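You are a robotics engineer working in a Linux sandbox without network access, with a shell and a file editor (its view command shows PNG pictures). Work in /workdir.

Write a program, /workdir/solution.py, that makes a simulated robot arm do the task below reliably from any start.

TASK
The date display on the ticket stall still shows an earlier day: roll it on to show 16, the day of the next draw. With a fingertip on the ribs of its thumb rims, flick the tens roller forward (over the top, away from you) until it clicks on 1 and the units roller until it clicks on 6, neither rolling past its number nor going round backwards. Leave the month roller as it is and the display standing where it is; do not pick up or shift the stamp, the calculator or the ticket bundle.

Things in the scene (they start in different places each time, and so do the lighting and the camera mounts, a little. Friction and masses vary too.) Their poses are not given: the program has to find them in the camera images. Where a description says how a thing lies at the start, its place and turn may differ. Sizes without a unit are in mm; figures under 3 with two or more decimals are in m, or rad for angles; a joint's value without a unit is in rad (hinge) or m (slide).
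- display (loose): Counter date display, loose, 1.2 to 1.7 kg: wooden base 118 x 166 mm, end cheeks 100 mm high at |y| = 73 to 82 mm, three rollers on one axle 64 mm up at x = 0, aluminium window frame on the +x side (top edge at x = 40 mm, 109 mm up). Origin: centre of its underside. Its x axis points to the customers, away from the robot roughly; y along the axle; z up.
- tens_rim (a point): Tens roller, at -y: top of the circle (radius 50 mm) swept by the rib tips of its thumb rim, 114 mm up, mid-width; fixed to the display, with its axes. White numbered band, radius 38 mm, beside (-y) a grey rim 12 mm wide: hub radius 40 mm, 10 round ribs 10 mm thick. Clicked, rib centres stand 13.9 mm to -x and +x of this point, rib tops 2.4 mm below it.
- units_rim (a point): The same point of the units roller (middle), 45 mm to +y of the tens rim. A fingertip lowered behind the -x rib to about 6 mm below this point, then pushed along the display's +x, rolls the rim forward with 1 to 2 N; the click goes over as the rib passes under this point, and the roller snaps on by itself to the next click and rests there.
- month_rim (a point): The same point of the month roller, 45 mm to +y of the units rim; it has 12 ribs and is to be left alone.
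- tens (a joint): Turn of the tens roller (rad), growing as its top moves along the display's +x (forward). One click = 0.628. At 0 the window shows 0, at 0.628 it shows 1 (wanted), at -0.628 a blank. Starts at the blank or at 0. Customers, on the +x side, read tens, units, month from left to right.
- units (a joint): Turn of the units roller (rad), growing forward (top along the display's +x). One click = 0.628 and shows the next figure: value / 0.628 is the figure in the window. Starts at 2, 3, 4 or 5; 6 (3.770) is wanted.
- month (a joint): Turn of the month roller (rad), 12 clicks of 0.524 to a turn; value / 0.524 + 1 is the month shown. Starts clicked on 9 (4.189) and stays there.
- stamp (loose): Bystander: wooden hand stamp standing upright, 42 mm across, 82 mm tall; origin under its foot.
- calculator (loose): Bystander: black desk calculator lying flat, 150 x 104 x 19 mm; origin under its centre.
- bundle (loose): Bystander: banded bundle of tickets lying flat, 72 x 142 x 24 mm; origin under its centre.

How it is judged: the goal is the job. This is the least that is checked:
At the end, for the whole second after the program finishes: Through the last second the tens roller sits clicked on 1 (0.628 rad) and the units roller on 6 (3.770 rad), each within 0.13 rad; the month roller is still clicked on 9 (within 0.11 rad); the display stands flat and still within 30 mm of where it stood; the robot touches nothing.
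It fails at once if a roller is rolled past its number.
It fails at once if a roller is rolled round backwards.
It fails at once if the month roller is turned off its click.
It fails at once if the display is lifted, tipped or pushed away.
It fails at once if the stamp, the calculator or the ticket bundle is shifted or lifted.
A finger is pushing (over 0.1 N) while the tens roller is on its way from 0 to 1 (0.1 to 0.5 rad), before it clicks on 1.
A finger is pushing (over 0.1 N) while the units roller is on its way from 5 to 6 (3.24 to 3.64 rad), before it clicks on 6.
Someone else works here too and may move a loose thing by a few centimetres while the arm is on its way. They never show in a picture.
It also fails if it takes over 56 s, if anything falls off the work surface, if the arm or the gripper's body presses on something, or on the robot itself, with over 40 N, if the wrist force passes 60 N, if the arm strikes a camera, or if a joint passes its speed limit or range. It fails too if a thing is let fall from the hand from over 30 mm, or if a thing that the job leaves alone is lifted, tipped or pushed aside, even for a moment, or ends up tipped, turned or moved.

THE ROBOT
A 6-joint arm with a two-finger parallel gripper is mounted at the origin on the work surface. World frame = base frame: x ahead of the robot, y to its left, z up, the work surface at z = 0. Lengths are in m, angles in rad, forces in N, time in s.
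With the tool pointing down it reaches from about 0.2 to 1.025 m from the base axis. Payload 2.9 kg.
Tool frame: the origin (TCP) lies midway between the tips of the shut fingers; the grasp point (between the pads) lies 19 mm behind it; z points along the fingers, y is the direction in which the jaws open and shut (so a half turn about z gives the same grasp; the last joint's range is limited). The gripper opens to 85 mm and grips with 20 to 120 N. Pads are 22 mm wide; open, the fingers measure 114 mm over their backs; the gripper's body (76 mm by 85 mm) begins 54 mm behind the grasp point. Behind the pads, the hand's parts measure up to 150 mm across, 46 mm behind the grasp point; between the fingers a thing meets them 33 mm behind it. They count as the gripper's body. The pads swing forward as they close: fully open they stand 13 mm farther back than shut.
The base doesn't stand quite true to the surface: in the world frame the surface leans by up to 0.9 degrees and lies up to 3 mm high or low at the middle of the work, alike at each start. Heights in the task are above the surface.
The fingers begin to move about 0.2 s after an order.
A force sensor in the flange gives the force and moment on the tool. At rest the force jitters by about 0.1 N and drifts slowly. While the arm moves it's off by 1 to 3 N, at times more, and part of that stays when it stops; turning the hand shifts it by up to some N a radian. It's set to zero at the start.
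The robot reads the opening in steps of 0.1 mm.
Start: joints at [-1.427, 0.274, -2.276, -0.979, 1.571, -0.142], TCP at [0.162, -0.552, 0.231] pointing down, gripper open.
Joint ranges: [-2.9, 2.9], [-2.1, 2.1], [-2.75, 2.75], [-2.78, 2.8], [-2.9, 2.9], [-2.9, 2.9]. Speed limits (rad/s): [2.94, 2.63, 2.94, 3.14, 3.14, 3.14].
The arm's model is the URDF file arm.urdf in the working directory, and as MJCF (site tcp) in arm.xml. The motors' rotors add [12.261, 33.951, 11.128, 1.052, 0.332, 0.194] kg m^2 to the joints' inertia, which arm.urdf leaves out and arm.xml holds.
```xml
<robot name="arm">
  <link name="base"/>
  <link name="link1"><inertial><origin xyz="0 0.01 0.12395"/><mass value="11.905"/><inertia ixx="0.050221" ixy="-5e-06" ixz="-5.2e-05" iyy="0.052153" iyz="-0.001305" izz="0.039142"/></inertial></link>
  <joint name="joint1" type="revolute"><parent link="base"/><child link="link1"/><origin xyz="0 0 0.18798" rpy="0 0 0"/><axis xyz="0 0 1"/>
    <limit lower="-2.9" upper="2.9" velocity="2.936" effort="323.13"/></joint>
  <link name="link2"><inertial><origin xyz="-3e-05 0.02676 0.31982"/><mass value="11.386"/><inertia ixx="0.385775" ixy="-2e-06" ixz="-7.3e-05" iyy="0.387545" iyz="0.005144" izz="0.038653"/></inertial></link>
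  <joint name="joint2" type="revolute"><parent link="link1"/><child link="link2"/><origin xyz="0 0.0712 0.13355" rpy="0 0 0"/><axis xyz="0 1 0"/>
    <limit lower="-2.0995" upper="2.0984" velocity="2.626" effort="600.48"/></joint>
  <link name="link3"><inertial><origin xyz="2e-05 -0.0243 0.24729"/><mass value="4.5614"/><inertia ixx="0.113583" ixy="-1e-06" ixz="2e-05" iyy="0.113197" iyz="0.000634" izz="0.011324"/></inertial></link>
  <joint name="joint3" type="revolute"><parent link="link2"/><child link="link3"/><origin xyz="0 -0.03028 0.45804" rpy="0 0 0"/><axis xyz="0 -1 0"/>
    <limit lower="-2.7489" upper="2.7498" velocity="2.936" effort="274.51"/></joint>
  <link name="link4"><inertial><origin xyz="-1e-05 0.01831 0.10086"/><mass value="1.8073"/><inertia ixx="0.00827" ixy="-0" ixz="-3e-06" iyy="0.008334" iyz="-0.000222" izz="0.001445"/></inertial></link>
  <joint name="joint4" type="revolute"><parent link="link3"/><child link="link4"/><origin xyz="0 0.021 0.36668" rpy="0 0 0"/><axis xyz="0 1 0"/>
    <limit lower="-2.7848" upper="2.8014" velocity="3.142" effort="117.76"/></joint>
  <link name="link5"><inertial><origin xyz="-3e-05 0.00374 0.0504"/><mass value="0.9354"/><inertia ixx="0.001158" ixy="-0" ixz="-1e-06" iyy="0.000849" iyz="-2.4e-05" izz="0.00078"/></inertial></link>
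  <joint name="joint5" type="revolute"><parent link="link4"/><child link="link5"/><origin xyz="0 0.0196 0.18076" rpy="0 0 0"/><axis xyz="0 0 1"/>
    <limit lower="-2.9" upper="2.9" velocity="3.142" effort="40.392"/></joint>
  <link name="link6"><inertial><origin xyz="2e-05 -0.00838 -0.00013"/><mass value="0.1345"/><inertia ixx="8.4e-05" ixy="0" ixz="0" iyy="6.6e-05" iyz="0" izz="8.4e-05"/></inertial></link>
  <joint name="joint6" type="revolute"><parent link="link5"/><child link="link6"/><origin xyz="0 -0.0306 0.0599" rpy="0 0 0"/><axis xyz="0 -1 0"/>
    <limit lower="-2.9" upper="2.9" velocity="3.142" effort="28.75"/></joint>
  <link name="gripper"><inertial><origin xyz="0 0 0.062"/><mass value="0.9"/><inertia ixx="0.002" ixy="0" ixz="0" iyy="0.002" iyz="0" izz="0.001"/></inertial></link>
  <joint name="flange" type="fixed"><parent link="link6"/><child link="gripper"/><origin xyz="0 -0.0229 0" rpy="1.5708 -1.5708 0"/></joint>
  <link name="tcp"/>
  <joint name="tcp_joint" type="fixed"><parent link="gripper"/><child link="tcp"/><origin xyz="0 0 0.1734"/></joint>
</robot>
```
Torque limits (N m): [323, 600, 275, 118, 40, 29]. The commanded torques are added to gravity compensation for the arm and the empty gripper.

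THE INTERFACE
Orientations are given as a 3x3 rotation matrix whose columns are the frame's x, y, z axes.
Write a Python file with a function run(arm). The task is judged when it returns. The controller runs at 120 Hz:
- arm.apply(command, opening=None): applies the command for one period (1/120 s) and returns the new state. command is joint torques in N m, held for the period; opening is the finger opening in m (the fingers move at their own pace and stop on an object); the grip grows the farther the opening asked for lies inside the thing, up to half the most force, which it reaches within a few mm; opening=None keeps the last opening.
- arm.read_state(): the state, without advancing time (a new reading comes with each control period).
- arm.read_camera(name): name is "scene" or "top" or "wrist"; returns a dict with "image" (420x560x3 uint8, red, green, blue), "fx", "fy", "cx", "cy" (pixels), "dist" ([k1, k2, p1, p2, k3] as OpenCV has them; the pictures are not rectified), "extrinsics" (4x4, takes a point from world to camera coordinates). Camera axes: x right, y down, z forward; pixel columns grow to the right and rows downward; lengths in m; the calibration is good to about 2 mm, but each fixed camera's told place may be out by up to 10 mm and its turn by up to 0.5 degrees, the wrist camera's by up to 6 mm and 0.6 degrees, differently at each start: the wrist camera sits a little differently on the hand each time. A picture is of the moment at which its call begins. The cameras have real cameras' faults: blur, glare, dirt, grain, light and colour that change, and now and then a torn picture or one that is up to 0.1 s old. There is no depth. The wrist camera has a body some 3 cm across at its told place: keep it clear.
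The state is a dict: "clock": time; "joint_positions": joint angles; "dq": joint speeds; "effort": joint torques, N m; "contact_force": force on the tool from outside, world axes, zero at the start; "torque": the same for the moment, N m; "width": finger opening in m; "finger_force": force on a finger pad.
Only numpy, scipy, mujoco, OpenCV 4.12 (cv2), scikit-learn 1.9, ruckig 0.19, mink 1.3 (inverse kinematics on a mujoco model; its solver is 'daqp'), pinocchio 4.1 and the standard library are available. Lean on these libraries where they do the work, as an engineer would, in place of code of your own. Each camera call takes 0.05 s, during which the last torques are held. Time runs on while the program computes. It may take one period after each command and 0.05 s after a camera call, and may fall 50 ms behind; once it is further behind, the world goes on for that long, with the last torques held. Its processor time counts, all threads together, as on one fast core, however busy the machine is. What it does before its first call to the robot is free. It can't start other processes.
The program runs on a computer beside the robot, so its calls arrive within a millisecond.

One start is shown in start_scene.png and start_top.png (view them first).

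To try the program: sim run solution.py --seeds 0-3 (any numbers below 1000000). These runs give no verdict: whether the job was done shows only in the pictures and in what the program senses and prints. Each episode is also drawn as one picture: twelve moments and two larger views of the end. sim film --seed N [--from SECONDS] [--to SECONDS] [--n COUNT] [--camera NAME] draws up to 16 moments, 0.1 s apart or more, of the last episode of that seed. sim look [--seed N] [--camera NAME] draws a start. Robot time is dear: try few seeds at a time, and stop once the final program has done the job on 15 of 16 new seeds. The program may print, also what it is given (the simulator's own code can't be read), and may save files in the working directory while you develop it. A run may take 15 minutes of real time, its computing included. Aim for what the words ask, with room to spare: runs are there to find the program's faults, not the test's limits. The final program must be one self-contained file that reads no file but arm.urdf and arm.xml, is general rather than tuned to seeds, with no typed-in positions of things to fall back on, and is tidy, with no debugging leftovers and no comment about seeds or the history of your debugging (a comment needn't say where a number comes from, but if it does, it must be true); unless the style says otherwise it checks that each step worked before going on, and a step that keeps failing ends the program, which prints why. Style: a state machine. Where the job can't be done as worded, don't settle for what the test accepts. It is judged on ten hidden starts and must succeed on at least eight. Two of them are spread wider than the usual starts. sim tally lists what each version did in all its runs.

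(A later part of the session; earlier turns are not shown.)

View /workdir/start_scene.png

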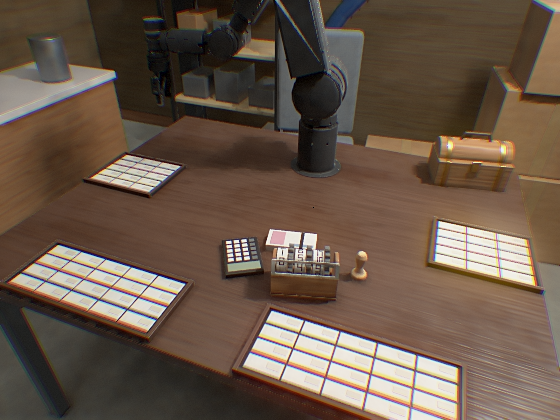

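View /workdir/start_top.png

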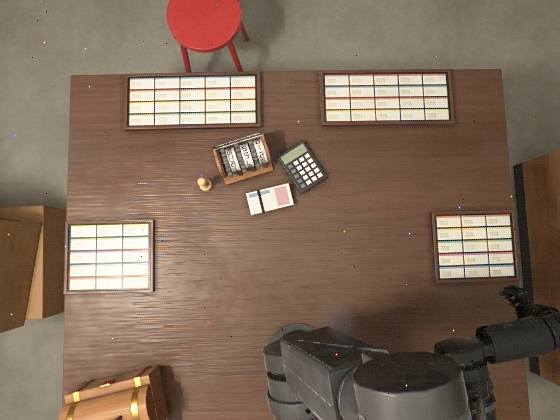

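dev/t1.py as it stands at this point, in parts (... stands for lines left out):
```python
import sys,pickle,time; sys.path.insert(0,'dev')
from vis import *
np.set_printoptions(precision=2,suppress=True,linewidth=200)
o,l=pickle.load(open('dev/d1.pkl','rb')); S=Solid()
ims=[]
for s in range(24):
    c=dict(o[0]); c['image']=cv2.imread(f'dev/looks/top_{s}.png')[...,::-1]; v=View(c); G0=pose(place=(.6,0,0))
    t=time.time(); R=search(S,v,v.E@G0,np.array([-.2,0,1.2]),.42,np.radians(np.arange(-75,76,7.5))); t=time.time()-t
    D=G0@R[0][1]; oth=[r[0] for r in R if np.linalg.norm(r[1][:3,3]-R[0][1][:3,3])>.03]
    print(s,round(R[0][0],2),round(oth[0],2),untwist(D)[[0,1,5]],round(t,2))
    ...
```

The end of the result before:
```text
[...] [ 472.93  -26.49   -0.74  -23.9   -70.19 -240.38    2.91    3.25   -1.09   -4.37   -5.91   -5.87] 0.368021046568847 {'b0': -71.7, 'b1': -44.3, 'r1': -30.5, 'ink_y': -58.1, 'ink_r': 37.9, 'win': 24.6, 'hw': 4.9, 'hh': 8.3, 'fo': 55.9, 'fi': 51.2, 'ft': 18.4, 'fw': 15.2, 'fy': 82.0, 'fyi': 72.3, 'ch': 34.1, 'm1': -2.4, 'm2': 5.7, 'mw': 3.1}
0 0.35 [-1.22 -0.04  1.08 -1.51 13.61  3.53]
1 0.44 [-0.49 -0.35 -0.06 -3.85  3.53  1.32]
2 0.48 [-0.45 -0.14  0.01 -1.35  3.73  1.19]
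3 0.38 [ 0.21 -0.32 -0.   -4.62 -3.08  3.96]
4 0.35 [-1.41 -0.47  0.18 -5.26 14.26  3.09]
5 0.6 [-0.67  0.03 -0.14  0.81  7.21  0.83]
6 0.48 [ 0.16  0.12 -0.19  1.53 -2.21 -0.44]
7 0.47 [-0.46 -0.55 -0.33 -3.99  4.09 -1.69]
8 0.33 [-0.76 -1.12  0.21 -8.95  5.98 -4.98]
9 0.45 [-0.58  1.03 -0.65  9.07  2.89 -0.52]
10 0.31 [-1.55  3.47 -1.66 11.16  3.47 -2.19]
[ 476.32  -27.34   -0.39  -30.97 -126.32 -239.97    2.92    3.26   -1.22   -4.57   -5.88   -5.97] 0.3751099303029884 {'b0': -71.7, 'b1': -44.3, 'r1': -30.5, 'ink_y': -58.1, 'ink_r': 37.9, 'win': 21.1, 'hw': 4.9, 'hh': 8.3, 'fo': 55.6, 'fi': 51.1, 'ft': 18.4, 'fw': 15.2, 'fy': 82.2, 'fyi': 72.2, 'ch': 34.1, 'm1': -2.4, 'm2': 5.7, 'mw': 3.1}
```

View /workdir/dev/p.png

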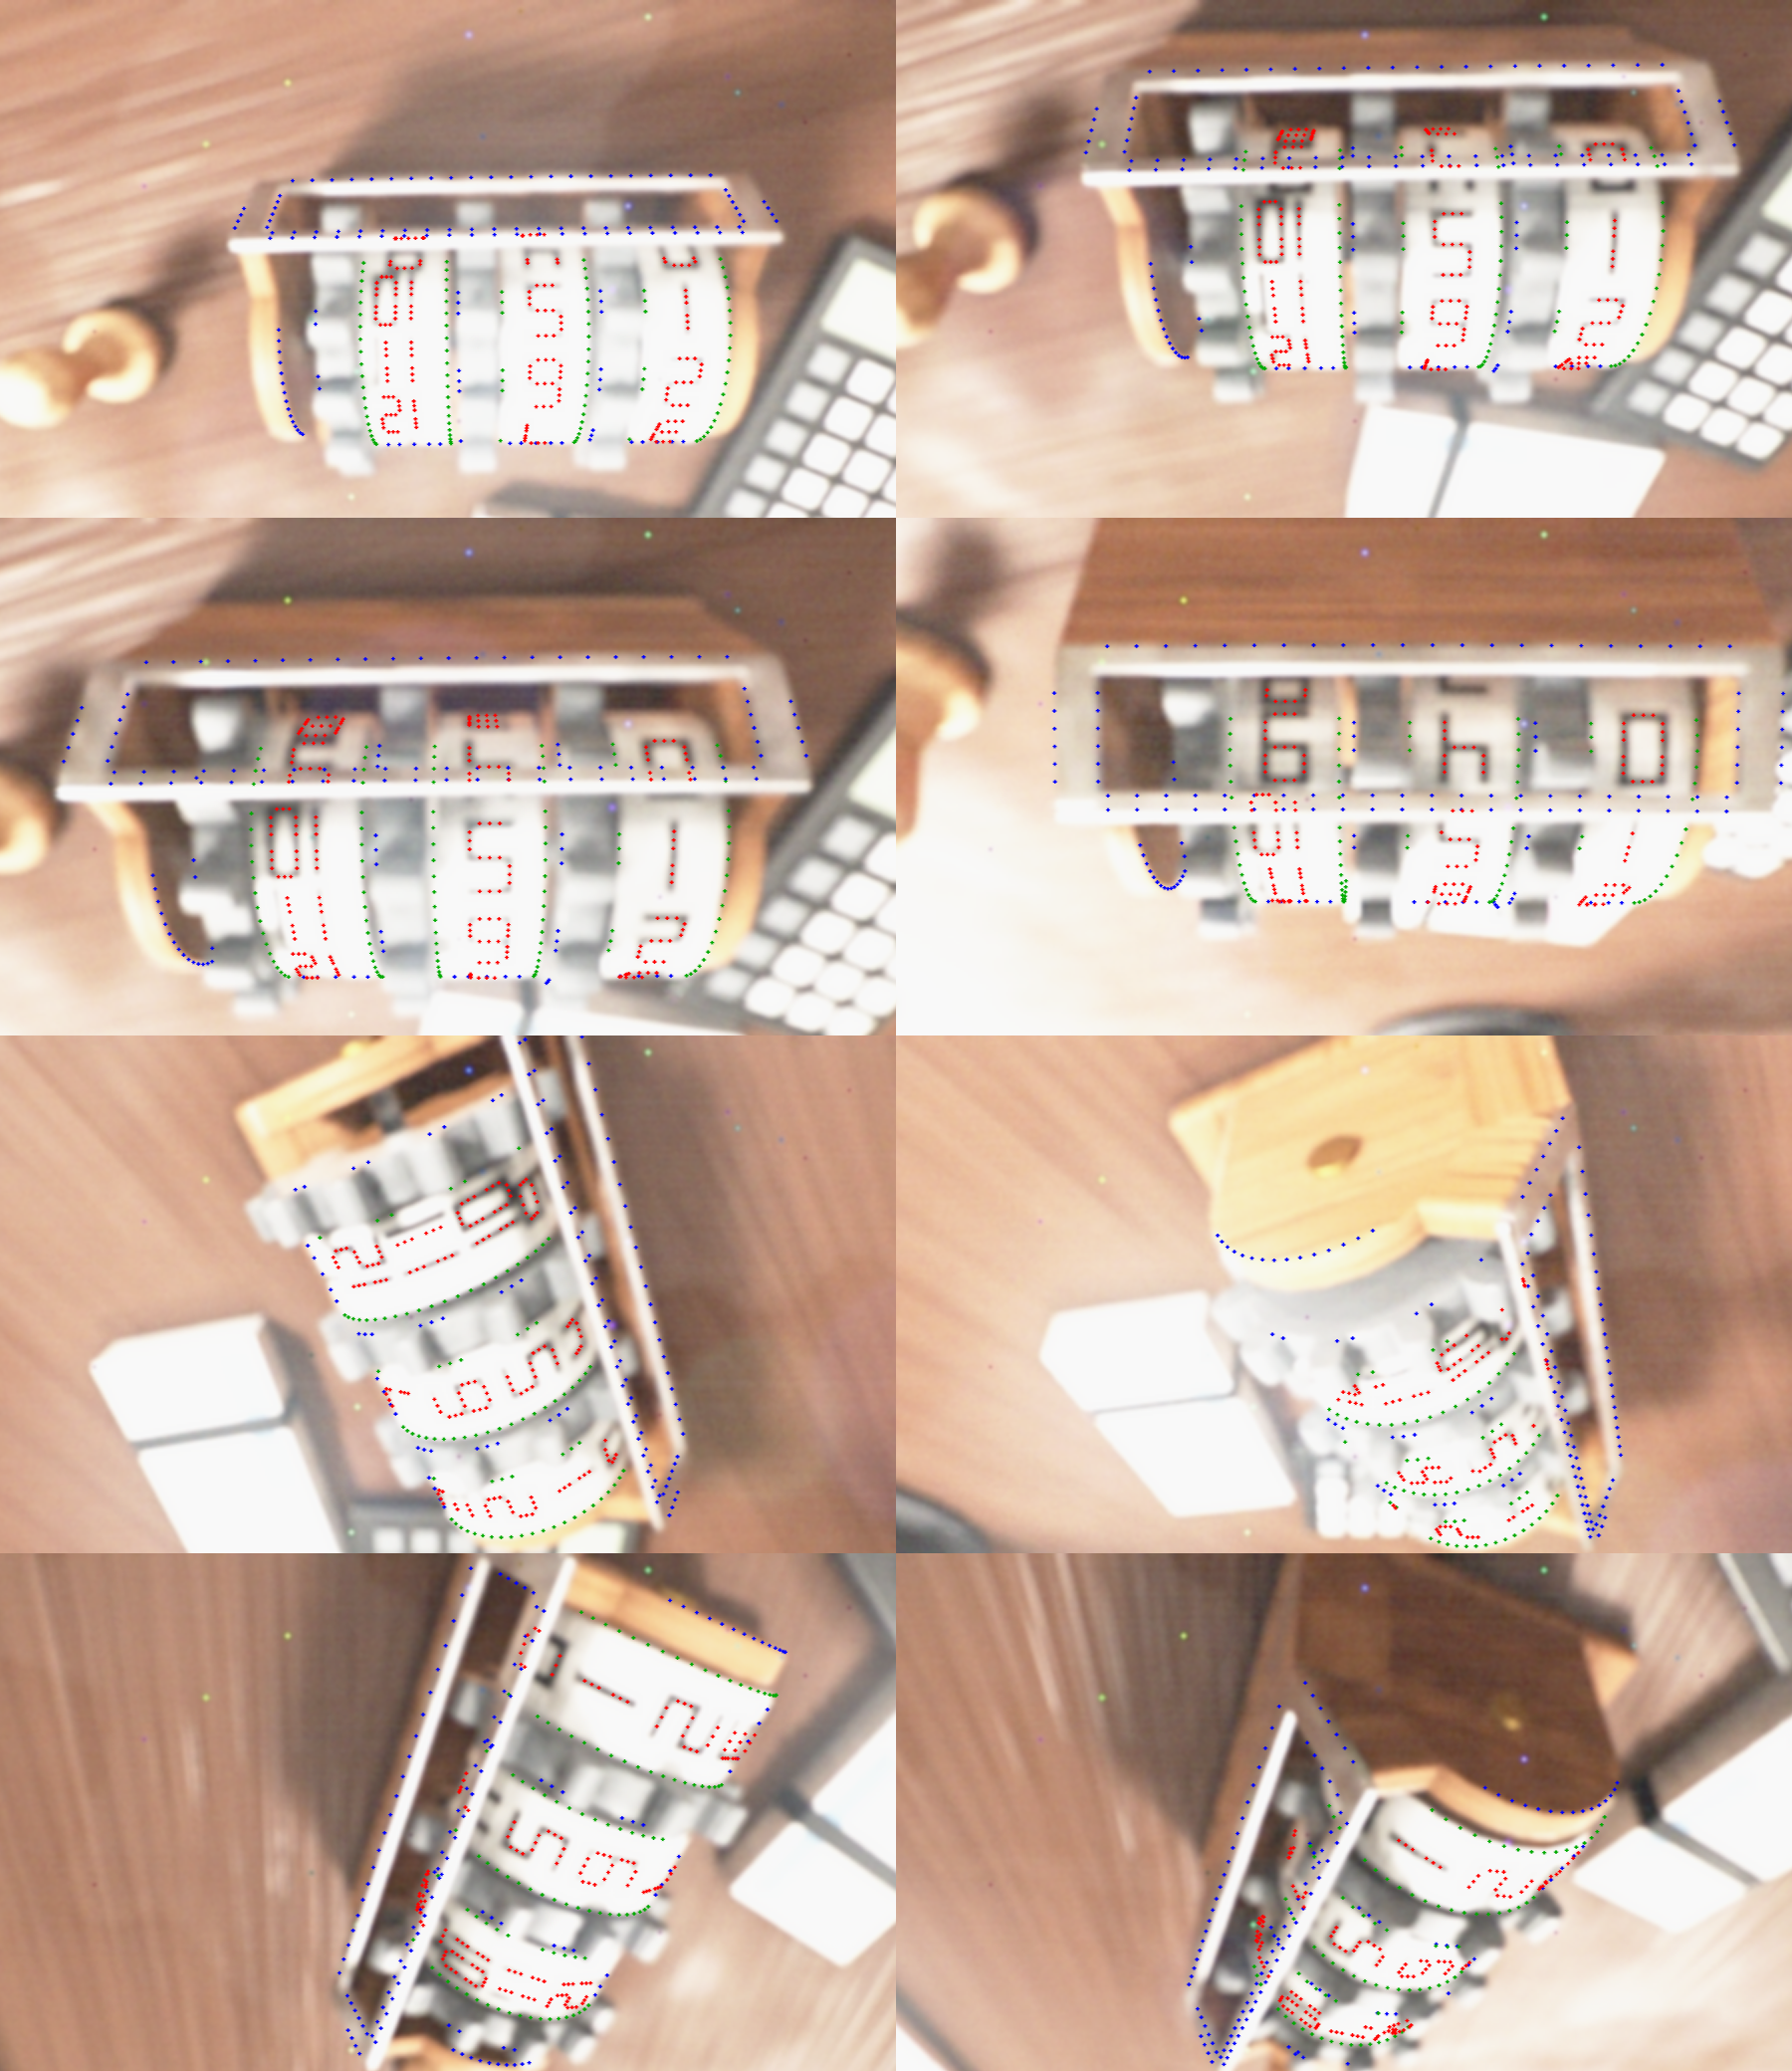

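```bash
cd /workdir; cat > solution.py <<'E'
"""Roll the ticket stall's date display on to 16.

A state machine:
  FIND      find the display roughly in a fixed camera's picture
  SURVEY    fit a model to wrist pictures from several sides, which gives both the
            display's pose and the error in the wrist camera's mount
  GAUGE     touch an end cheek to learn the fingertip's true height over the axle
  INSPECT   look again: follow the display if it was moved, and read the rollers
  FLICK     roll one roller on by one click, then INSPECT again
  WITHDRAW  lift the hand clear

The display's frame has the axes given in the task, but its origin is the middle of the axle.
"""
from dataclasses import dataclass
from enum import Enum, auto

import cv2
import mink
import mujoco
import numpy as np
from numpy.linalg import inv, norm
from ruckig import InputParameter, Ruckig, Trajectory
from scipy.ndimage import gaussian_filter1d, maximum_filter1d
from scipy.optimize import least_squares
from scipy.spatial.transform import Rotation

MM = 1e-3


class StepFailed(Exception):
    """A step cannot be done; the message says why."""


# ---------------------------------------------------------------- rigid transforms

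def pose(turn=(0, 0, 0), place=(0, 0, 0)):
    """4x4 transform from a rotation vector and a translation."""
    transform = np.eye(4)
    transform[:3, :3] = Rotation.from_rotvec(turn).as_matrix()
    transform[:3, 3] = place
    return transform


def from_vector(vector):
    return pose(vector[3:], vector[:3])


def to_vector(transform):
    return np.r_[transform[:3, 3], Rotation.from_matrix(transform[:3, :3]).as_rotvec()]


def carry(transform, points):
    return np.asarray(points) @ transform[:3, :3].T + transform[:3, 3]


# ---------------------------------------------------------------- the arm

PERIOD = 1 / 120
BANDWIDTH = 40.0                                          # of the joint servo, rad/s
DRY_FRICTION = np.array([15.9, 49.2, 17.5, 6.4, 2.3, 1.85])
VISCOUS_FRICTION = np.array([15.8, 40.4, 13.9, 3.0, 1.05, 0.9])
JOINT_SPEED = np.array([1.5, 1.3, 1.5, 1.8, 1.8, 2.2])
JOINT_ACCELERATION = np.array([3.5, 3.0, 3.5, 6.0, 6.0, 8.0])
RAMP_TIME = 0.12                                          # to build up full acceleration
ELBOW_UP = np.array([0.0, 0.3, -2.2, -0.7, np.pi / 2, 0.0])


class Robot:
    """Joint servo and point-to-point moves, with the fingers kept shut."""

    def __init__(self, arm):
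        self.arm = arm
        self.model = mujoco.MjModel.from_xml_path("arm.xml")
        self.data = mujoco.MjData(self.model)
        self.configuration = mink.Configuration(self.model)
        self.ik_task = mink.FrameTask("tcp", "site", 1.0, 0.3, lm_damping=0.5)
        self.ik_limits = [mink.ConfigurationLimit(self.model)]
        self.state = arm.read_state()
        self.target = self.state["joint_positions"].copy()
        self.integral = np.zeros(6)
        self.force = np.zeros(3)

    def tool_pose(self, joints=None):
        self.configuration.update(self.state["joint_positions"] if joints is None else joints)
        return self.configuration.get_transform_frame_to_world("tcp", "site").as_matrix()

    def solve(self, tool):
        """Joint angles that give a tool pose, or None if it is out of reach."""
        joints = self.target
        if norm(self.tool_pose(joints)[:3, 3] - tool[:3, 3]) > 0.2:
            joints = np.r_[np.arctan2(tool[1, 3], tool[0, 3]), ELBOW_UP[1:]]
        self.configuration.update(joints)
        self.ik_task.set_target(mink.SE3.from_matrix(tool))
        for _ in range(50):
            if norm(self.ik_task.compute_error(self.configuration)) < 5e-5:
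                return self.configuration.q.copy()
            step = mink.solve_ik(self.configuration, [self.ik_task], 1.0, "daqp",
                                 damping=1e-6, limits=self.ik_limits)
            self.configuration.integrate_inplace(step, 1.0)
        return None

    def send(self, torque):
        self.state = self.arm.apply(torque, 0.0)
        self.force += 0.35 * (self.state["contact_force"] - self.force)

    def servo(self, speed=np.zeros(6), acceleration=np.zeros(6)):
        """One period of computed-torque control towards self.target."""
        error = self.target - self.state["joint_positions"]
        self.integral = 0.97 * self.integral + PERIOD * error
        wanted = (acceleration + 1.8 * BANDWIDTH * (speed - self.state["dq"])
                  + BANDWIDTH ** 2 * (error + BANDWIDTH / 5 * self.integral))
        self.data.qpos[:] = self.state["joint_positions"]
        mujoco.mj_forward(self.model, self.data)
        torque = np.zeros(6)
        mujoco.mj_mulM(self.model, self.data, torque, wanted)
        self.send(torque + DRY_FRICTION * np.tanh(speed / 0.002) + VISCOUS_FRICTION * speed)

    def settle(self, seconds=0.05):
        """Hold still, then leave the arm to its joints' friction while the program computes."""
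        for _ in range(round(seconds / PERIOD)):
            self.servo()
        self.send(np.zeros(6))

    def move(self, tool, speed=0.8, acceleration=2.0, force_limit=None):
        """Move to a tool pose along a line in joint space.

        With a force limit, stop as soon as the force has changed by that much and return
        where the tool was then. Return None if the move was completed.
        """
        goal = self.solve(tool)
        if goal is None:
            raise StepFailed(f"the hand cannot reach {np.round(tool[:3, 3], 3)}")
        start = self.target.copy()
        change = goal - start
        travel = np.r_[abs(change), norm(tool[:3, 3] - self.tool_pose(start)[:3, 3])] + 1e-6
        request, profile = InputParameter(1), Trajectory(1)
        request.current_position, request.target_position = [0.0], [1.0]
        request.max_velocity = [min(np.r_[JOINT_SPEED, speed] / travel)]
        request.max_acceleration = [min(np.r_[JOINT_ACCELERATION, acceleration] / travel)]
        request.max_jerk = [request.max_acceleration[0] / RAMP_TIME]
        Ruckig(1).calculate(request, profile)

        force_before = self.force.copy()
        for time in np.arange(0.0, profile.duration + PERIOD, PERIOD):
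            (done,), (rate,), (gain,) = profile.at_time(min(time, profile.duration))
            self.target = start + done * change
            self.servo(rate * change, gain * change)
            if force_limit and norm(self.force - force_before) > force_limit:
                self.target = self.state["joint_positions"].copy()
                stopped_at = self.tool_pose()
                self.settle()
                return stopped_at
        self.settle()
        return None

    def picture(self, camera):
        """Take a picture, after standing still for longer than a picture can be old."""
        self.settle(0.08)
        shot = self.arm.read_camera(camera)
        self.state = self.arm.read_state()
        return View(shot, WRIST_ROWS_CLEAR if camera == "wrist" else None)


# ---------------------------------------------------------------- the display's shape

TENS, UNITS, MONTH = 0, 1, 2
ROLLER_NAMES = ("tens", "units", "month")
CLICKS = (10, 10, 12)
WANTED = {TENS: 1, UNITS: 6}
MONTH_SHOWN = 9
BLANK = -1                                  # the tens roller's figure before 0

AXLE_HEIGHT = 64 * MM
ROLLER_PITCH = 45 * MM
BAND_RADIUS, HUB_RADIUS, CHEEK_RADIUS = 38 * MM, 40 * MM, 36 * MM
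RIB_CIRCLE, RIB_RADIUS = 45 * MM, 5 * MM
ROLLER_Y = np.array([-71.7, -44.1, -31.5]) * MM     # tens roller: band's edge, band/rim, rim's edge
CHEEK_Y = np.array([73, 82]) * MM
WINDOW_ANGLE = 0.5                                  # elevation of the window's normal
FRAME_DEPTH = np.array([53.0, 56.5]) * MM           # back and front of the frame, from the axle
FRAME_HALF = np.array([14.8, 19.3]) * MM            # half heights of its opening and outline

INK_RADIUS, INK_Y, INK_HALF_HEIGHT = 38.3 * MM, -58.1 * MM, 8.3 * MM
INK_LAYOUT = {1: np.array([(0.0, 4.9)]) * MM,       # centre and half width of each digit
              2: np.array([(-2.4, 3.1), (5.7, 3.1)]) * MM}
SEGMENTS = {"a": ((-1, 1), (1, 1)), "b": ((1, 1), (1, 0)), "c": ((1, 0), (1, -1)),
            "d": ((-1, -1), (1, -1)), "e": ((-1, 0), (-1, -1)), "f": ((-1, 1), (-1, 0)),
            "g": ((-1, 0), (1, 0)), "i": ((0, 1), (0, 0)), "j": ((0, 0), (0, -1))}
DIGITS = {"0": "abcdef", "1": "ij", "2": "abged", "3": "abgcd", "4": "fgbc", "5": "afgcd",
          "6": "afgecd", "7": "abc", "8": "abcdefg", "9": "abfgcd", " ": ""}

# How a material looks: (brightness, warmth of colour).
TABLE, WOOD, METAL, WHITE, GREY = (0.35, 1), (0.45, 1), (0.7, 0), (1, 0), (0.4, 0)
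# Kinds of contour: any edge, the edge of a white band, the middle of an ink stroke.
EDGE, BAND_EDGE, INK = range(3)


def around(angle, radial, y, across=0.0):
    """Points about the axle. The angle rises from +x towards +z; across is along the tangent."""
    angle, radial, y, across = np.broadcast_arrays(angle, radial, y, across)
    cos, sin = np.cos(angle), np.sin(angle)
    return np.stack([radial * cos - across * sin, y, radial * sin + across * cos], -1)


def figure_strokes(roller, figure):
    """The strokes of one figure, each a pair of (y, across) ends about the figure's middle."""
    if roller == MONTH:
        text = str((figure - 1) % 12 + 1)
    else:
        text = str(figure % 10) if roller == UNITS or figure % 10 <= 3 else " "
    return [np.array(SEGMENTS[name]) * (half_width, INK_HALF_HEIGHT) + (centre, 0)
            for digit, (centre, half_width) in zip(text, INK_LAYOUT[len(text)])
            for name in DIGITS[digit]]


def contours(eye, figures):
    """Points, tangents and kinds of the contours that may show from the eye.

    figures maps rollers to the figure in the window; the others' ink is left out.
    """
    parts = []

    def arc(radius, y, degrees, kind, sense=1):
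        angles = np.radians(degrees)
        parts.append((around(angles, radius, y), around(angles, 0.0, 0.0, sense), kind))

    def line(ends, count, kind):
        span = ends[1] - ends[0]
        points = ends[0] + np.outer(np.arange(1, count + 1) / (count + 1), span)
        parts.append((points, np.tile(span / norm(span), (count, 1)), kind))

    horizon = np.arctan2(eye[2], eye[0]) + np.arccos(BAND_RADIUS / np.hypot(eye[0], eye[2]))
    upper_side = np.arange(10, 150, 6)
    for roller, clicks in enumerate(CLICKS):
        band_y, joint_y, rim_y = ROLLER_Y + roller * ROLLER_PITCH
        between_ribs = np.add.outer(90 + np.arange(-2, 2) * 360 / clicks, [-4, 0, 4]).ravel()
        arc(BAND_RADIUS, band_y, upper_side, BAND_EDGE)
        if eye[1] < joint_y:
            arc(BAND_RADIUS, joint_y, upper_side, BAND_EDGE, -1)
        else:
            arc(HUB_RADIUS, joint_y, between_ribs, BAND_EDGE, -1)
        arc(HUB_RADIUS, rim_y, between_ribs, EDGE)
        line(around(horizon - 0.02, BAND_RADIUS, [band_y, joint_y]), 5, EDGE)
    for y in np.r_[CHEEK_Y, -CHEEK_Y]:
        arc(CHEEK_RADIUS, y, np.arange(64, 150, 6), EDGE)
        line(around(WINDOW_ANGLE, FRAME_DEPTH[1], y, [-FRAME_HALF[0], FRAME_HALF[0]]), 7, EDGE)
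    (back, front), (opening, outline) = FRAME_DEPTH, FRAME_HALF
    for depth, across in ((back, outline), (front, outline), (front, opening),
                          (back, -opening), (front, -opening), (front, -outline)):
        line(around(WINDOW_ANGLE, depth, [-CHEEK_Y[0], CHEEK_Y[0]], across), 22, EDGE)
    for roller, figure in figures.items():
        for ahead in range(-1, 4):
            angle = WINDOW_ANGLE + ahead * 2 * np.pi / CLICKS[roller]
            for stroke in figure_strokes(roller, figure + ahead):
                y = INK_Y + roller * ROLLER_PITCH + stroke[:, 0]
                line(around(angle, INK_RADIUS, y, stroke[:, 1]), 3, INK)
    points, tangents, kinds = zip(*parts)
    return np.vstack(points), np.vstack(tangents), np.repeat(kinds, [len(p) for p in points])


class Solid:
    """The display as MuJoCo primitives, for casting rays at."""

    def __init__(self):
        spec, looks = mujoco.MjSpec(), []

        def box(centre, half, look, elevation=0.0):
            spec.worldbody.add_geom(type=mujoco.mjtGeom.mjGEOM_BOX, pos=centre, size=half,
                                    quat=[np.cos(elevation / 2), 0, -np.sin(elevation / 2), 0])
            looks.append(look)

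        def disc(y_range, radius, look, angle=0.0, radial=0.0):
            spec.worldbody.add_geom(type=mujoco.mjtGeom.mjGEOM_CYLINDER, quat=[1, 1, 0, 0],
                                    pos=around(angle, radial, y_range.mean()),
                                    size=[radius, np.ptp(y_range) / 2, 0])
            looks.append(look)

        box([0, 0, 6 * MM - AXLE_HEIGHT], [59 * MM, 83 * MM, 6 * MM], WOOD)
        box([56 * MM, 0, -26 * MM], [2 * MM, CHEEK_Y[1], 37 * MM], WOOD)
        cheek_half = np.ptp(CHEEK_Y) / 2
        frame, frame_half = FRAME_DEPTH.mean(), np.ptp(FRAME_DEPTH) / 2
        for side in (-1, 1):
            y = side * CHEEK_Y.mean()
            disc(side * CHEEK_Y, CHEEK_RADIUS, WOOD)
            box([10 * MM, y, -AXLE_HEIGHT / 2], [46 * MM, cheek_half, AXLE_HEIGHT / 2], WOOD)
            box(around(WINDOW_ANGLE, 40 * MM, y), [13 * MM, cheek_half, 18 * MM], WOOD, WINDOW_ANGLE)
            box(around(WINDOW_ANGLE, frame, y), [frame_half, cheek_half, FRAME_HALF[1]],
                METAL, WINDOW_ANGLE)
            box(around(WINDOW_ANGLE, frame, 0.0, side * FRAME_HALF.mean()),
                [frame_half, CHEEK_Y[1], np.ptp(FRAME_HALF) / 2], METAL, WINDOW_ANGLE)
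        for roller, clicks in enumerate(CLICKS):
            y = ROLLER_Y + roller * ROLLER_PITCH
            disc(y[:2], BAND_RADIUS, WHITE)
            disc(y[1:], HUB_RADIUS, GREY)
            for angle in np.pi / 2 + np.arange(-2.5, 3) * 2 * np.pi / clicks:
                disc(y[1:], RIB_RADIUS, GREY, angle, RIB_CIRCLE)
        self.looks = np.array(looks + [TABLE], np.float32)      # a miss has index -1
        self.model = spec.compile()
        self.data = mujoco.MjData(self.model)
        mujoco.mj_forward(self.model, self.data)

    def cast(self, eye, points):
        """The part that each ray from the eye through a point hits, and how far short of it."""
        rays = points.reshape(-1, 3) - eye
        lengths = norm(rays, axis=1)
        parts, distances = np.zeros(len(rays), np.int32), np.zeros(len(rays))
        mujoco.mj_multiRay(self.model, self.data, eye, (rays / lengths[:, None]).ravel(), None,
                           1, -1, parts, distances, None, len(rays), 10.0)
        short = np.where(parts < 0, 0.0, lengths - distances)
        return parts.reshape(points.shape[:-1]), short.reshape(points.shape[:-1])

    def visible(self, eye, points):
        return self.cast(eye, points)[1] < 1.2 * MM

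    def look(self, eye, points):
        return self.looks[self.cast(eye, points)[0]]


# ---------------------------------------------------------------- finding it in a picture

WRIST_ROWS_CLEAR = 258          # the hand fills the wrist picture below this row
SEARCH_LEVEL = 28 * MM          # pictures are searched in this plane over the axle
SEARCH_CELL = 2.5 * MM
TEMPLATE_HALF = np.array([25, 38])                  # cells
REACH = 18                                          # pixels looked at to each side of a contour
OFFSETS = np.arange(-REACH, REACH + 1.0)
FIT_PRIOR = np.diag(10 / np.array([0.02, 0.02, 0.02, 0.02, 0.02, 0.1]) ** 2)
FIT_FLOOR = np.diag(np.array([0.3 * MM] * 3 + [0.005] * 3) ** 2)


class View:
    """A picture and its camera model."""

    def __init__(self, shot, clear_rows=None):
        self.image = cv2.GaussianBlur(shot["image"].astype(np.float32), (0, 0), 0.8)
        self.extrinsics = np.asarray(shot["extrinsics"])
        self.focal = np.array([shot["fx"], shot["fy"]])
        self.centre = np.array([shot["cx"], shot["cy"]])
        self.distortion = shot["dist"]
        self.size = np.array([self.image.shape[1], clear_rows or self.image.shape[0]])

    def project(self, to_camera, points):
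        """As cv2.projectPoints, but without the Jacobian that makes it slow on large grids."""
        x, y, z = np.moveaxis(carry(to_camera, points), -1, 0)
        x, y = x / np.maximum(z, MM), y / np.maximum(z, MM)
        k1, k2, p1, p2, k3 = self.distortion
        r2 = np.minimum(x * x + y * y, 1.5)
        radial = 1 + r2 * (k1 + r2 * (k2 + r2 * k3))
        bent = [x * radial + 2 * p1 * x * y + p2 * (r2 + 2 * x * x),
                y * radial + 2 * p2 * x * y + p1 * (r2 + 2 * y * y)]
        return np.stack(bent, -1) * self.focal + self.centre

    def contains(self, pixels):
        return ((pixels > 3) & (pixels < self.size - 3)).all(-1)

    def sample(self, pixels):
        return cv2.remap(self.image, pixels.astype(np.float32), None, cv2.INTER_LINEAR,
                         borderMode=cv2.BORDER_REPLICATE)


def level_grid(half_cells):
    x, y = np.mgrid[-half_cells[0]:half_cells[0] + 1, -half_cells[1]:half_cells[1] + 1] * SEARCH_CELL
    return np.stack([x, y, np.full_like(x, SEARCH_LEVEL)], -1)


def detail(channels):
    return cv2.GaussianBlur(channels, (0, 0), 0.8) - 0.8 * cv2.GaussianBlur(channels, (0, 0), 6)


def search(solid, view, to_camera, eye, span, turns):
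    """Match the display's look from the eye over shifts and turns about a guessed pose.

    Returns the best (score, offset from the guess) for each turn, best first.
    """
    template = cv2.split(detail(solid.look(eye, level_grid(TEMPLATE_HALF))))
    grid = level_grid(TEMPLATE_HALF + round(span / SEARCH_CELL))
    centres = tuple(slice(half, -half) for half in TEMPLATE_HALF)
    matches = []
    for turn in turns:
        turned = pose((0, 0, turn))
        pixels = view.project(to_camera @ turned, grid)
        red, green, blue = cv2.split(view.sample(pixels) + 8)
        total = red + green + blue
        seen = cv2.split(detail(cv2.merge([np.log(total), (red - blue) / total])))
        scores = sum(cv2.matchTemplate(a, b, cv2.TM_CCOEFF_NORMED) for a, b in zip(seen, template)) / 2
        scores[~view.contains(pixels[centres])] = -1
        best = np.unravel_index(scores.argmax(), scores.shape)
        matches.append((scores[best], turned @ pose(place=grid[centres][best] * (1, 1, 0))))
    return sorted(matches, key=lambda match: -match[0])


class ContourFit:
    """How strongly each model contour shows at each offset across its expected place.

    Poses are small 6-vector corrections to the pose that the contours were projected with.
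    """

    def __init__(self, solid, view, to_camera, figures):
        self.eye = inv(to_camera)[:3, 3]
        points, tangents, kinds = contours(self.eye, figures)
        pixels = view.project(to_camera, points)
        along = view.project(to_camera, points + tangents * MM) - pixels
        shown = view.contains(pixels) & solid.visible(self.eye, points) & (norm(along, axis=1) > 0.4)
        points, kinds, pixels, along = points[shown], kinds[shown, None], pixels[shown], along[shown]
        self.count = len(points)
        if not self.count:
            return
        along /= norm(along, axis=1, keepdims=True)
        across = along[:, ::-1] * (1, -1)

        cuts = pixels[:, None] + np.arange(-REACH - 3, REACH + 4)[:, None] * across[:, None]
        colour = sum(view.sample(cuts + aside * along[:, None]) for aside in (-1.5, 0, 1.5)) / 3
        slope, grey = colour[:, 4:-2] - colour[:, 2:-4], colour.mean(-1)
        valley = np.minimum(grey[:, :-6], grey[:, 6:]) - grey[:, 3:-3]
        strength = np.select([kinds == EDGE, kinds == BAND_EDGE],
                             [norm(slope, axis=-1) / np.sqrt(3), -slope[..., 2]], valley).clip(0)
        self.response = (strength / (maximum_filter1d(strength, 9, axis=1) + 6)) ** 2
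        nudged = [view.project(to_camera @ from_vector(nudge), points) for nudge in 1e-5 * np.eye(6)]
        self.jacobian = ((nudged - pixels) * across).sum(-1).T / 1e-5

    def score(self, corrections, blur=0.3):
        response = gaussian_filter1d(self.response, blur, axis=1)
        columns = np.rint(corrections @ self.jacobian.T + REACH).astype(int).clip(0, 2 * REACH)
        return response[np.arange(self.count), columns].mean(-1)

    def scan(self):
        """The best correction on a grid of shifts, distances from the eye and turns."""
        shifts = np.linspace(-4.5, 4.5, 7) * MM
        x, y, nearer, turn = np.reshape(
            np.meshgrid(shifts, shifts, np.linspace(-12, 12, 7) * MM, np.linspace(-0.045, 0.045, 7)),
            (4, -1))
        sight = self.eye - (0, 0, SEARCH_LEVEL)
        corrections = np.zeros((len(x), 6))
        corrections[:, :3] = np.outer(nearer, sight / norm(sight))
        corrections[:, [0, 1, 5]] += np.c_[x, y, turn]
        return corrections[self.score(corrections, blur=1.0).argmax()]

    def align(self):
        """The correction that draws the contours on to their responses, and its covariance."""
        correction = np.zeros(6)
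        for width in [2.0] * 5 + [1.3] * 12:
            misses = OFFSETS - (self.jacobian @ correction)[:, None]
            pull = self.response * np.exp(-0.5 * (misses / width) ** 2)
            weighted = self.jacobian.T / (pull.sum(1) + 0.5)
            covariance = inv((weighted * pull.sum(1)) @ self.jacobian + FIT_PRIOR)
            correction = covariance @ weighted @ (pull @ OFFSETS)
        return correction, 4 * covariance + FIT_FLOOR


# ---------------------------------------------------------------- reading a roller

STRIP_STEP = np.radians(0.75)
STRIP_CELL = INK_RADIUS * STRIP_STEP
STRIP_ROWS = np.arange(-44, 150)                    # steps above the middle of the window
STRIP_COLUMNS = np.arange(-17, 18)
ROWS_PER_CLICK = 48
ROWS_OFF_CLICK = 4              # a figure is looked for this far to each side of its click


def printed_band(roller):
    """The ink on the whole unrolled band of the tens or units roller; figure 0 is at row 0."""
    band = np.zeros((12 * ROWS_PER_CLICK, len(STRIP_COLUMNS)), np.uint8)
    for figure in range(-1, 11):
        for stroke in figure_strokes(roller, figure):
            ends = stroke / STRIP_CELL + (-STRIP_COLUMNS[0], (figure + 1) * ROWS_PER_CLICK)
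            cv2.polylines(band, [np.rint(16 * ends).astype(np.int32)], False, 255, 2, cv2.LINE_AA, 4)
    return cv2.GaussianBlur(band.astype(np.float32), (0, 0), 1.2)[ROWS_PER_CLICK:-ROWS_PER_CLICK]


def match_figures(solid, view, to_camera, roller):
    """How well the visible ink matches the roller being clicked on each of its ten figures."""
    points = around(WINDOW_ANGLE + STRIP_ROWS[:, None] * STRIP_STEP, INK_RADIUS,
                    INK_Y + roller * ROLLER_PITCH + STRIP_COLUMNS * STRIP_CELL)
    eye, pixels = inv(to_camera)[:3, 3], view.project(to_camera, points)
    sight = eye - points
    facing = (sight * points * (1, 0, 1)).sum(-1) / norm(sight, axis=-1) / INK_RADIUS
    clear = solid.visible(eye, points[::2, ::2]).repeat(2, 0).repeat(2, 1)[:, :len(STRIP_COLUMNS)]
    usable = cv2.erode((clear & view.contains(pixels) & (facing > 0.3)).astype(np.uint8),
                       np.ones((5, 3))) > 0
    if usable.mean() < 0.15:
        return np.zeros(10)

    grey = view.sample(pixels).mean(-1)
    ink = usable * cv2.morphologyEx(grey, cv2.MORPH_BLACKHAT, np.ones((11, 11)))
    ink /= maximum_filter1d(ink.max(1), 21)[:, None] + 15
    band = printed_band(roller)
    turns = np.add.outer(np.arange(10) * ROWS_PER_CLICK, np.arange(-ROWS_OFF_CLICK, ROWS_OFF_CLICK + 1))
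    expected = band[(turns[..., None] + STRIP_ROWS) % len(band)][..., usable]
    expected -= expected.mean(-1, keepdims=True)
    seen = ink[usable] - ink[usable].mean()
    return (expected @ seen / (norm(expected, axis=-1) * norm(seen) + 1e-6)).max(1)


def best_figure(roller, matches):
    """The figure that the matches point to, or None if it is in doubt."""
    second, first = np.argsort(matches)[-2:]
    if matches[first] < 0.45 or matches[first] - matches[second] < 0.08:
        return None
    return int(first) - 10 if roller == TENS and first > 6 else int(first)


# ---------------------------------------------------------------- pose from wrist pictures

MIN_FIT_SCORE = 0.22
MOUNT_SPREAD = np.array([4 * MM] * 3 + [0.007] * 3)
STANCE_SPREAD = np.array([5 * MM, 0.01, 0.01])      # the display's height, roll and pitch


@dataclass
class Sighting:
    """The display as one wrist picture shows it."""
    extrinsics: np.ndarray      # world to camera, as told
    to_camera: np.ndarray       # display to camera, as fitted
    whitener: np.ndarray        # turns an error in that pose into standard deviations
    score: float
    matches: dict               # per roller, the match with each figure

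    def error(self, display, mount):
        return to_vector(inv(self.to_camera) @ mount @ self.extrinsics @ display)


def sight(solid, view, guess, span, turn_range):
    """Find and fit the display near a guessed display-to-camera pose; None if it isn't there."""
    turns = np.arange(-turn_range, turn_range + 0.01, 0.05)
    to_camera = guess @ search(solid, view, guess, inv(guess)[:3, 3], span, turns)[0][1]
    figures = {MONTH: MONTH_SHOWN}
    for stage in ("scan", "align", "align"):
        fit = ContourFit(solid, view, to_camera, figures)
        if fit.count < 150:
            return None
        if stage == "scan":
            to_camera = to_camera @ from_vector(fit.scan())
            continue
        correction, covariance = fit.align()
        to_camera = to_camera @ from_vector(correction)
        matches = {roller: match_figures(solid, view, to_camera, roller) for roller in WANTED}
        for roller in WANTED:
            if (figure := best_figure(roller, matches[roller])) is not None:
                figures[roller] = figure
    score = fit.score(correction)
    if score < MIN_FIT_SCORE:
        return None
    return Sighting(view.extrinsics, to_camera, np.linalg.cholesky(inv(covariance)).T, score, matches)


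def calibrate(sightings, display):
    """The display's pose and the camera mount's error that best explain the sightings."""
    def residuals(unknowns):
        placed, mount = from_vector(unknowns[:6]), from_vector(unknowns[6:])
        stance = np.r_[placed[2, 3] - AXLE_HEIGHT, placed[:2, 2]]
        return np.concatenate([s.whitener @ s.error(placed, mount) for s in sightings]
                              + [stance / STANCE_SPREAD, unknowns[6:] / MOUNT_SPREAD])

    unknowns = least_squares(residuals, np.r_[to_vector(display), np.zeros(6)], method="lm").x
    return from_vector(unknowns[:6]), from_vector(unknowns[6:])


def slide(sighting, display, mount):
    """The display's pose shifted and turned on the surface to agree with a sighting."""
    def slid(shift):
        return display @ pose((0, 0, shift[2]), (shift[0], shift[1], 0))

    return slid(least_squares(lambda shift: sighting.whitener @ sighting.error(slid(shift), mount),
                              np.zeros(3), method="lm").x)


# ---------------------------------------------------------------- the job

# The hand leans forward, so that the front edge of the shut fingertips is their lowest line
# and the rib that follows the pushed one has room to rise behind it.
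POINTING_DOWN = pose((np.pi, 0, 0))
TIP_EDGE = pose(place=(11 * MM, 0, 0))
LEAN = 0.3

# Places of that edge in the display's (x, z). The stroke passes 6 mm under the top of the rim
# and climbs as it goes, so that neither rib can wedge under the fingers.
HOVER = np.array([-27, 76]) * MM
STROKE_START = np.array([-27, 37]) * MM
STROKE_END = np.array([4, 47.3]) * MM
LIFTED = np.array([0, 60]) * MM
RETRY_EXTRA = np.array([2, -1]) * MM                # added to the stroke's end after each miss

# Wrist viewpoints: (turn of the hand from the display's x, lean, fingertip's place).
OVERVIEW = (0.0, 0.15, (0.010, 0.0, 0.170))
VIEWPOINTS = [(1.1, 0.15, (-0.010, -0.025, 0.115)),
              (-1.1, 0.15, (-0.030, 0.020, 0.115)),
              (0.0, 0.05, (-0.035, -0.015, 0.100)),
              (0.0, 0.70, (-0.005, -0.015, 0.075))]
SURVEY_AGREEMENT = 2.0 * MM
MAX_SURVEY_PICTURES = 11
MAX_TRIES = 3
LAST_START = 51.0               # no new flick is begun after this time


class State(Enum):
    FIND = auto()
    SURVEY = auto()
    GAUGE = auto()
    INSPECT = auto()
    FLICK = auto()
    WITHDRAW = auto()
    DONE = auto()


class Job:
    """Each state is a method that checks its own result and returns the next state."""

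    def __init__(self, arm):
        self.solid = Solid()
        self.robot = Robot(arm)
        self.display = None             # display to world
        self.mount = np.eye(4)          # told wrist camera frame to true one
        self.tip_offset = 0.0           # height to add to a fingertip place, found by touch
        self.figures = {}               # what the rollers were last seen to show
        self.roller = TENS              # the roller being worked on
        self.flicked = False            # it has been flicked since it was last read
        self.misses = 0                 # flicks in a row that did not move it on
        self.setbacks = dict.fromkeys(State, 0)

    def run(self):
        steps = {State.FIND: self.find, State.SURVEY: self.survey, State.GAUGE: self.gauge,
                 State.INSPECT: self.inspect, State.FLICK: self.flick, State.WITHDRAW: self.withdraw}
        state = State.FIND
        try:
            while state is not State.DONE:
                state = steps[state]()
            self.report("done: the display shows 16")
        except StepFailed as failure:
            self.report(f"stopped in {state.name}: {failure}")
            self.robot.settle()

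    def report(self, message):
        print(f"{self.robot.state['clock']:5.1f} s  {message}")

    def setback(self, state, reason, resume):
        """Count a failed try of a state, and give up when there have been too many."""
        self.setbacks[state] += 1
        if self.setbacks[state] > MAX_TRIES:
            raise StepFailed(f"{reason}, {self.setbacks[state]} times")
        self.report(f"{reason}; trying again")
        return resume

    # -- moves and looks

    def hand(self, place, turn=0.0, lean=LEAN):
        """The tool pose that puts the fingertips' front edge at a place in the display's frame."""
        edge = pose((0, 0, turn), np.add(place, (0, 0, self.tip_offset))) @ pose((0, lean, 0))
        return self.display @ edge @ POINTING_DOWN @ inv(TIP_EDGE)

    def over_rim(self, place):
        rim_y = ROLLER_Y[1:].mean() + self.roller * ROLLER_PITCH
        return self.hand((place[0], rim_y, place[1]))

    def go_look(self, tool):
        """Move to a pose for a picture, leaning outwards if the elbow can't fold far enough."""
        outwards = np.cross((0, 0, 1), tool[:3, 3])
        for extra in (0.0, 0.15, 0.3):
            leaned = tool.copy()
            leaned[:3, :3] = pose(extra * outwards / norm(outwards))[:3, :3] @ tool[:3, :3]
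            if self.robot.solve(leaned) is not None:
                break
        self.robot.move(leaned)

    def look(self, span=0.06, turn_range=0.35):
        """Sight the display from where the hand is, with a second picture if the first is bad."""
        for _ in range(2):
            view = self.robot.picture("wrist")
            sighting = sight(self.solid, view, self.mount @ view.extrinsics @ self.display,
                             span, turn_range)
            if sighting:
                return sighting
        return None

    def look_from(self, viewpoint, **search_range):
        turn, lean, place = viewpoint
        self.go_look(self.hand(place, turn, lean))
        return self.look(**search_range)

    # -- states

    def find(self):
        view = self.robot.picture("top")
        camera = inv(view.extrinsics)
        level = AXLE_HEIGHT + SEARCH_LEVEL
        middle = camera[:3, 3] + camera[:3, 2] * (level - camera[2, 3]) / camera[2, 2]
        guess = pose(place=(middle[0], middle[1], AXLE_HEIGHT))
        matches = search(self.solid, view, view.extrinsics @ guess, camera[:3, 3] - guess[:3, 3],
                         0.45, np.radians(np.arange(-75, 76, 7.5)))
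        self.display = guess @ matches[0][1]
        sighting = self.look_from(OVERVIEW, span=0.09, turn_range=0.5)
        if not sighting:
            return self.setback(State.FIND, "the wrist camera does not see the display", State.FIND)
        self.display = slide(sighting, self.display, self.mount)
        return State.SURVEY

    def survey(self):
        """Go round the viewpoints until the newest pictures from all of them agree."""
        sightings = {}
        for count in range(MAX_SURVEY_PICTURES):
            index = count % len(VIEWPOINTS)
            sighting = self.look_from(VIEWPOINTS[index])
            if not sighting:
                continue
            sightings[index] = sighting
            self.display = slide(sighting, self.display, self.mount)
            if len(sightings) < len(VIEWPOINTS):
                continue
            display, mount = calibrate(sightings.values(), self.display)
            worst = max(norm(s.error(display, mount)[:3]) for s in sightings.values())
            if worst < SURVEY_AGREEMENT:
                self.display, self.mount = display, mount
                self.report(f"display at {np.round(display[:3, 3], 3)}, "
                            f"views agree within {worst / MM:.1f} mm")
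                return State.GAUGE
        raise StepFailed("the wrist pictures do not agree on where the display is")

    def gauge(self):
        def over_cheek(height):
            return self.hand((0.0, -CHEEK_Y.mean() - 2 * MM, CHEEK_RADIUS + height))

        self.robot.move(over_cheek(35 * MM))
        stopped = self.robot.move(over_cheek(6 * MM), 0.06, 0.4, force_limit=8.0)
        if stopped is None:
            self.robot.settle(0.1)
            stopped = self.robot.move(over_cheek(-5 * MM), 0.008, 0.1, force_limit=4.0)
        self.robot.move(over_cheek(35 * MM), 0.15, 0.8)
        if stopped is None:
            return self.setback(State.GAUGE, "the fingertip did not meet the end cheek", State.SURVEY)
        offset = (inv(self.display) @ stopped @ TIP_EDGE)[2, 3] - CHEEK_RADIUS
        if abs(offset) > 4 * MM:
            return self.setback(State.GAUGE, "touch and sight disagree on the height", State.SURVEY)
        self.tip_offset = offset
        self.report(f"touched the cheek {offset / MM:+.1f} mm from where it was seen")
        return State.INSPECT

    def inspect(self):
        self.robot.move(self.over_rim(HOVER), 0.3, 1.5)
        sighting = self.look()
        if not sighting:
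            return self.setback(State.INSPECT, "the display was lost from sight", State.FIND)
        before, self.display = self.display, slide(sighting, self.display, self.mount)
        if norm(self.display[:3, 3] - before[:3, 3]) > 3 * MM:
            return self.setback(State.INSPECT, "the display has moved", State.INSPECT)
        figures = {roller: best_figure(roller, sighting.matches[roller]) for roller in WANTED}
        if None in figures.values():
            return self.setback(State.INSPECT, "the rollers cannot be read", State.INSPECT)
        self.report(f"tens {figures[TENS]}, units {figures[UNITS]}")
        if self.flicked:
            self.misses = self.misses + 1 if figures[self.roller] == self.figures[self.roller] else 0
        self.figures, self.flicked = figures, False
        for roller, wanted in WANTED.items():
            if figures[roller] > wanted:
                raise StepFailed(f"the {ROLLER_NAMES[roller]} roller is past its number")
        to_do = [roller for roller, wanted in WANTED.items() if figures[roller] < wanted]
        if not to_do:
            return State.WITHDRAW
        if self.misses >= MAX_TRIES:
            raise StepFailed(f"the {ROLLER_NAMES[self.roller]} roller does not click on")
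        if self.robot.state["clock"] > LAST_START:
            raise StepFailed("there is no time for another flick")
        self.roller = to_do[0]
        return State.FLICK

    def flick(self):
        robot = self.robot
        robot.move(self.over_rim(HOVER), 0.3, 1.5)
        if robot.move(self.over_rim(STROKE_START), 0.07, 0.5, force_limit=7.0) is not None:
            robot.move(self.over_rim(HOVER), 0.1, 0.8)
            return self.setback(State.FLICK, "the fingertip was stopped on its way down", State.INSPECT)
        stroke_end = STROKE_END + self.misses * RETRY_EXTRA
        stopped = robot.move(self.over_rim(stroke_end), 0.035, 0.3, force_limit=8.0)
        self.flicked = True
        if stopped is not None:
            self.report("the stroke met too much force and was cut short")
        x, _, z = (inv(self.display) @ robot.tool_pose() @ TIP_EDGE)[:3, 3]
        robot.move(self.over_rim((x - 3 * MM, LIFTED[1])), 0.1, 0.8)
        return State.INSPECT

    def withdraw(self):
        self.robot.move(self.over_rim(HOVER + (0, 50 * MM)), 0.3, 1.5)
        self.robot.settle(0.2)
        return State.DONE


def run(arm):
    Job(arm).run()
E
cat > dev/hook.py <<'E'

# ---- development logging
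import pickle as _pk, os as _os, time as _tm
_L=dict(log=[],shots=[],sights=[],marks=[])
_send=Robot.send
def _s(self,t):
    st=self.state
    _L['log'].append(np.r_[st['clock'],self.target,np.zeros(6),st['joint_positions'],st['dq'],t,st['contact_force'],st['torque'],st['width']]); _send(self,t)
Robot.send=_s
_vi=View.__init__
def _v(self,shot,clear_rows=None):
    _vi(self,shot,clear_rows); _L['shots'].append(dict(shot,t=_L['log'][-1][0],q=_L['log'][-1][13:19],wrist=clear_rows is not None))
View.__init__=_v
_sight=sight
def sight(solid,view,guess,*a,**k):
    s=_sight(solid,view,guess,*a,**k); _L['shots'][-1].update(guess=guess,sight=None if s is None else dict(s.__dict__)); return s
def run(arm):
    j=Job(arm)
    try: j.run()
    finally:
        _L.update(display=j.display,mount=j.mount,tip=j.tip_offset,log=np.array(_L['log']))
        name='dev/runs/%d.pkl'%int(_tm.time()*1000%1e10) if False else 'dev/runs/%03d_%s.pkl'%(len(_os.listdir('dev/runs')),abs(hash(_L['shots'][0]['image'].tobytes()))%1000)
        _pk.dump(_L,open(name,'wb')); print(name,'mount',np.round(to_vector(j.mount)*1e3,1),'disp',np.round(to_vector(j.display)*1e3,1))
E
mkdir -p dev/runs
cat > dev/t3.py <<'E'
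import sys,pickle,time; sys.path.insert(0,'.')
from solution import *
np.set_printoptions(precision=2,suppress=True,linewidth=200)
o,l=pickle.load(open('dev/d1.pkl','rb')); S=Solid()
D=pose((0,0,-.26),(.47,-.02,.064)); ss=[]
for c in o[3:14]:
    v=View(c,258); t=time.time(); s=sight(S,v,v.extrinsics@D,.06,.35); ss.append(s)
    print(round(time.time()-t,2),round(s.score,2),to_vector(inv(v.extrinsics)@s.to_camera)*1e3,s.matches[0],s.matches[1])
for idx in ([1,4,7,9],range(11)):
    t=time.time(); d,m=calibrate([ss[i] for i in idx],D); print(time.time()-t,to_vector(d)*1e3,to_vector(m)*1e3)
    for s in ss: print(s.error(d,m)*1e3)
E
OMP_NUM_THREADS=1 python3 dev/t3.py
```

```text
0.2 0.35 [ 463.71  -23.76   65.67   -5.62   11.01 -233.02] [ 0.45 -0.04  0.29  0.64  0.    0.    0.    0.   -0.08 -0.09] [ 0.16 -0.01  0.25  0.17  0.4   0.22  0.14  0.17  0.37  0.38]
0.17 0.4 [ 464.02  -24.59   64.43  -11.78    3.31 -234.96] [ 0.66  0.05  0.31  0.53  0.    0.    0.    0.02  0.04 -0.13] [0.27 0.1  0.41 0.33 0.61 0.39 0.32 0.31 0.56 0.49]
0.17 0.45 [ 464.77  -24.86   65.28  -12.04    8.73 -237.2 ] [ 0.72  0.14  0.35  0.61 -0.01  0.    0.   -0.01  0.13 -0.15] [0.2  0.39 0.53 0.43 0.72 0.52 0.37 0.57 0.62 0.45]
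0.18 0.34 [ 464.98  -25.04   65.85  -13.59    5.03 -236.48] [ 0.71  0.08  0.21  0.37 -0.04  0.    0.   -0.03  0.19 -0.13] [0.18 0.25 0.41 0.43 0.6  0.55 0.32 0.51 0.54 0.44]
0.17 0.28 [ 466.18  -25.25   66.89  -10.59  -17.01 -239.55] [ 0.61 -0.16  0.41  0.56  0.04  0.    0.    0.   -0.1  -0.21] [0.41 0.16 0.3  0.53 0.64 0.52 0.38 0.37 0.56 0.55]
0.16 0.56 [ 465.13  -24.47   65.    -11.14    2.74 -238.01] [ 0.74  0.14  0.28  0.52  0.    0.    0.    0.05  0.13 -0.12] [0.33 0.32 0.54 0.48 0.81 0.49 0.44 0.49 0.69 0.48]
0.17 0.47 [ 464.99  -25.06   65.15  -10.98    3.45 -237.82] [ 0.78  0.28  0.26  0.48  0.    0.    0.   -0.04  0.3  -0.14] [0.25 0.47 0.55 0.46 0.79 0.51 0.42 0.59 0.65 0.43]
0.16 0.43 [ 467.4   -27.62   65.71  -18.58   10.34 -242.57] [ 0.59  0.09  0.24  0.48  0.    0.    0.    0.01  0.05 -0.13] [0.26 0.27 0.51 0.44 0.73 0.46 0.39 0.48 0.63 0.45]
0.15 0.33 [ 468.15  -26.08   67.62  -27.87    8.75 -250.57] [ 0.24  0.03  0.38  0.6   0.    0.    0.    0.   -0.14 -0.05] [0.13 0.28 0.46 0.26 0.43 0.42 0.18 0.39 0.41 0.42]
0.17 0.36 [ 466.49  -20.86   64.9     3.     -1.34 -236.89] [ 0.85  0.22  0.22  0.49  0.    0.    0.    0.12  0.25 -0.1 ] [0.21 0.33 0.48 0.38 0.71 0.46 0.33 0.49 0.59 0.45]
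0.16 0.33 [ 466.24  -20.38   65.53    9.19  -10.08 -235.06] [ 0.53  0.06  0.25  0.54  0.    0.    0.    0.   -0.04 -0.1 ] [0.05 0.23 0.4  0.24 0.33 0.45 0.05 0.33 0.38 0.37]
0.028575658798217773 [ 468.2   -24.21   63.8   -10.81   -2.91 -238.25] [ 1.96  3.01  0.28 -3.14 -2.18 -1.59]
[  0.49  -0.49  -1.03  -0.9  -11.28  -4.43]
[ 0.23  0.04  0.14  4.3  -2.94 -2.46]
[-0.12  0.11  0.32  5.34 -8.28 -1.1 ]
[-0.25  0.14 -0.17  6.43 -4.43 -1.8 ]
[-0.33  0.09 -0.02  0.51 17.05  0.12]
[-0.54 -0.23  0.48  3.73 -2.46 -0.25]
[-0.31  0.19  0.41  3.65 -3.17 -0.44]
[ 0.02 -0.08 -0.13  7.34 -8.57  4.33]
[ 0.04 -0.82 -0.93 16.3  -6.09 11.29]
[ 0.01 -0.23  0.63 -9.62 -4.64 -1.33]
[  0.7   -1.58   1.26 -16.86   3.51  -4.17]
0.06399798393249512 [ 468.22  -24.17   63.99  -15.1    -4.24 -238.41] [ 2.57  1.48  0.13 -8.86 -4.14 -3.68]
[ 0.15 -0.31 -0.83 -2.4  -7.43 -3.17]
[ 0.34  0.04  0.24  2.8   0.91 -1.18]
[-0.01  0.12  0.19  4.16 -4.43 -0.69]
[ 0.05  0.04 -0.19  5.23 -0.57 -1.37]
[-0.3   0.05 -0.24 -0.78 20.92 -0.83]
[-0.71 -0.06  0.18  2.54  1.39  0.19]
[-0.09  0.15  0.22  2.46  0.68 -0.03]
[ 0.11  0.04 -0.18 -1.03 -5.71  4.8 ]
[ 0.14 -0.75 -0.99  7.94 -3.21 10.63]
[ 0.02 -0.29  0.53 -7.36 -7.12 -0.95]
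[  0.67  -1.61   1.28 -14.61   1.06  -4.92]
```

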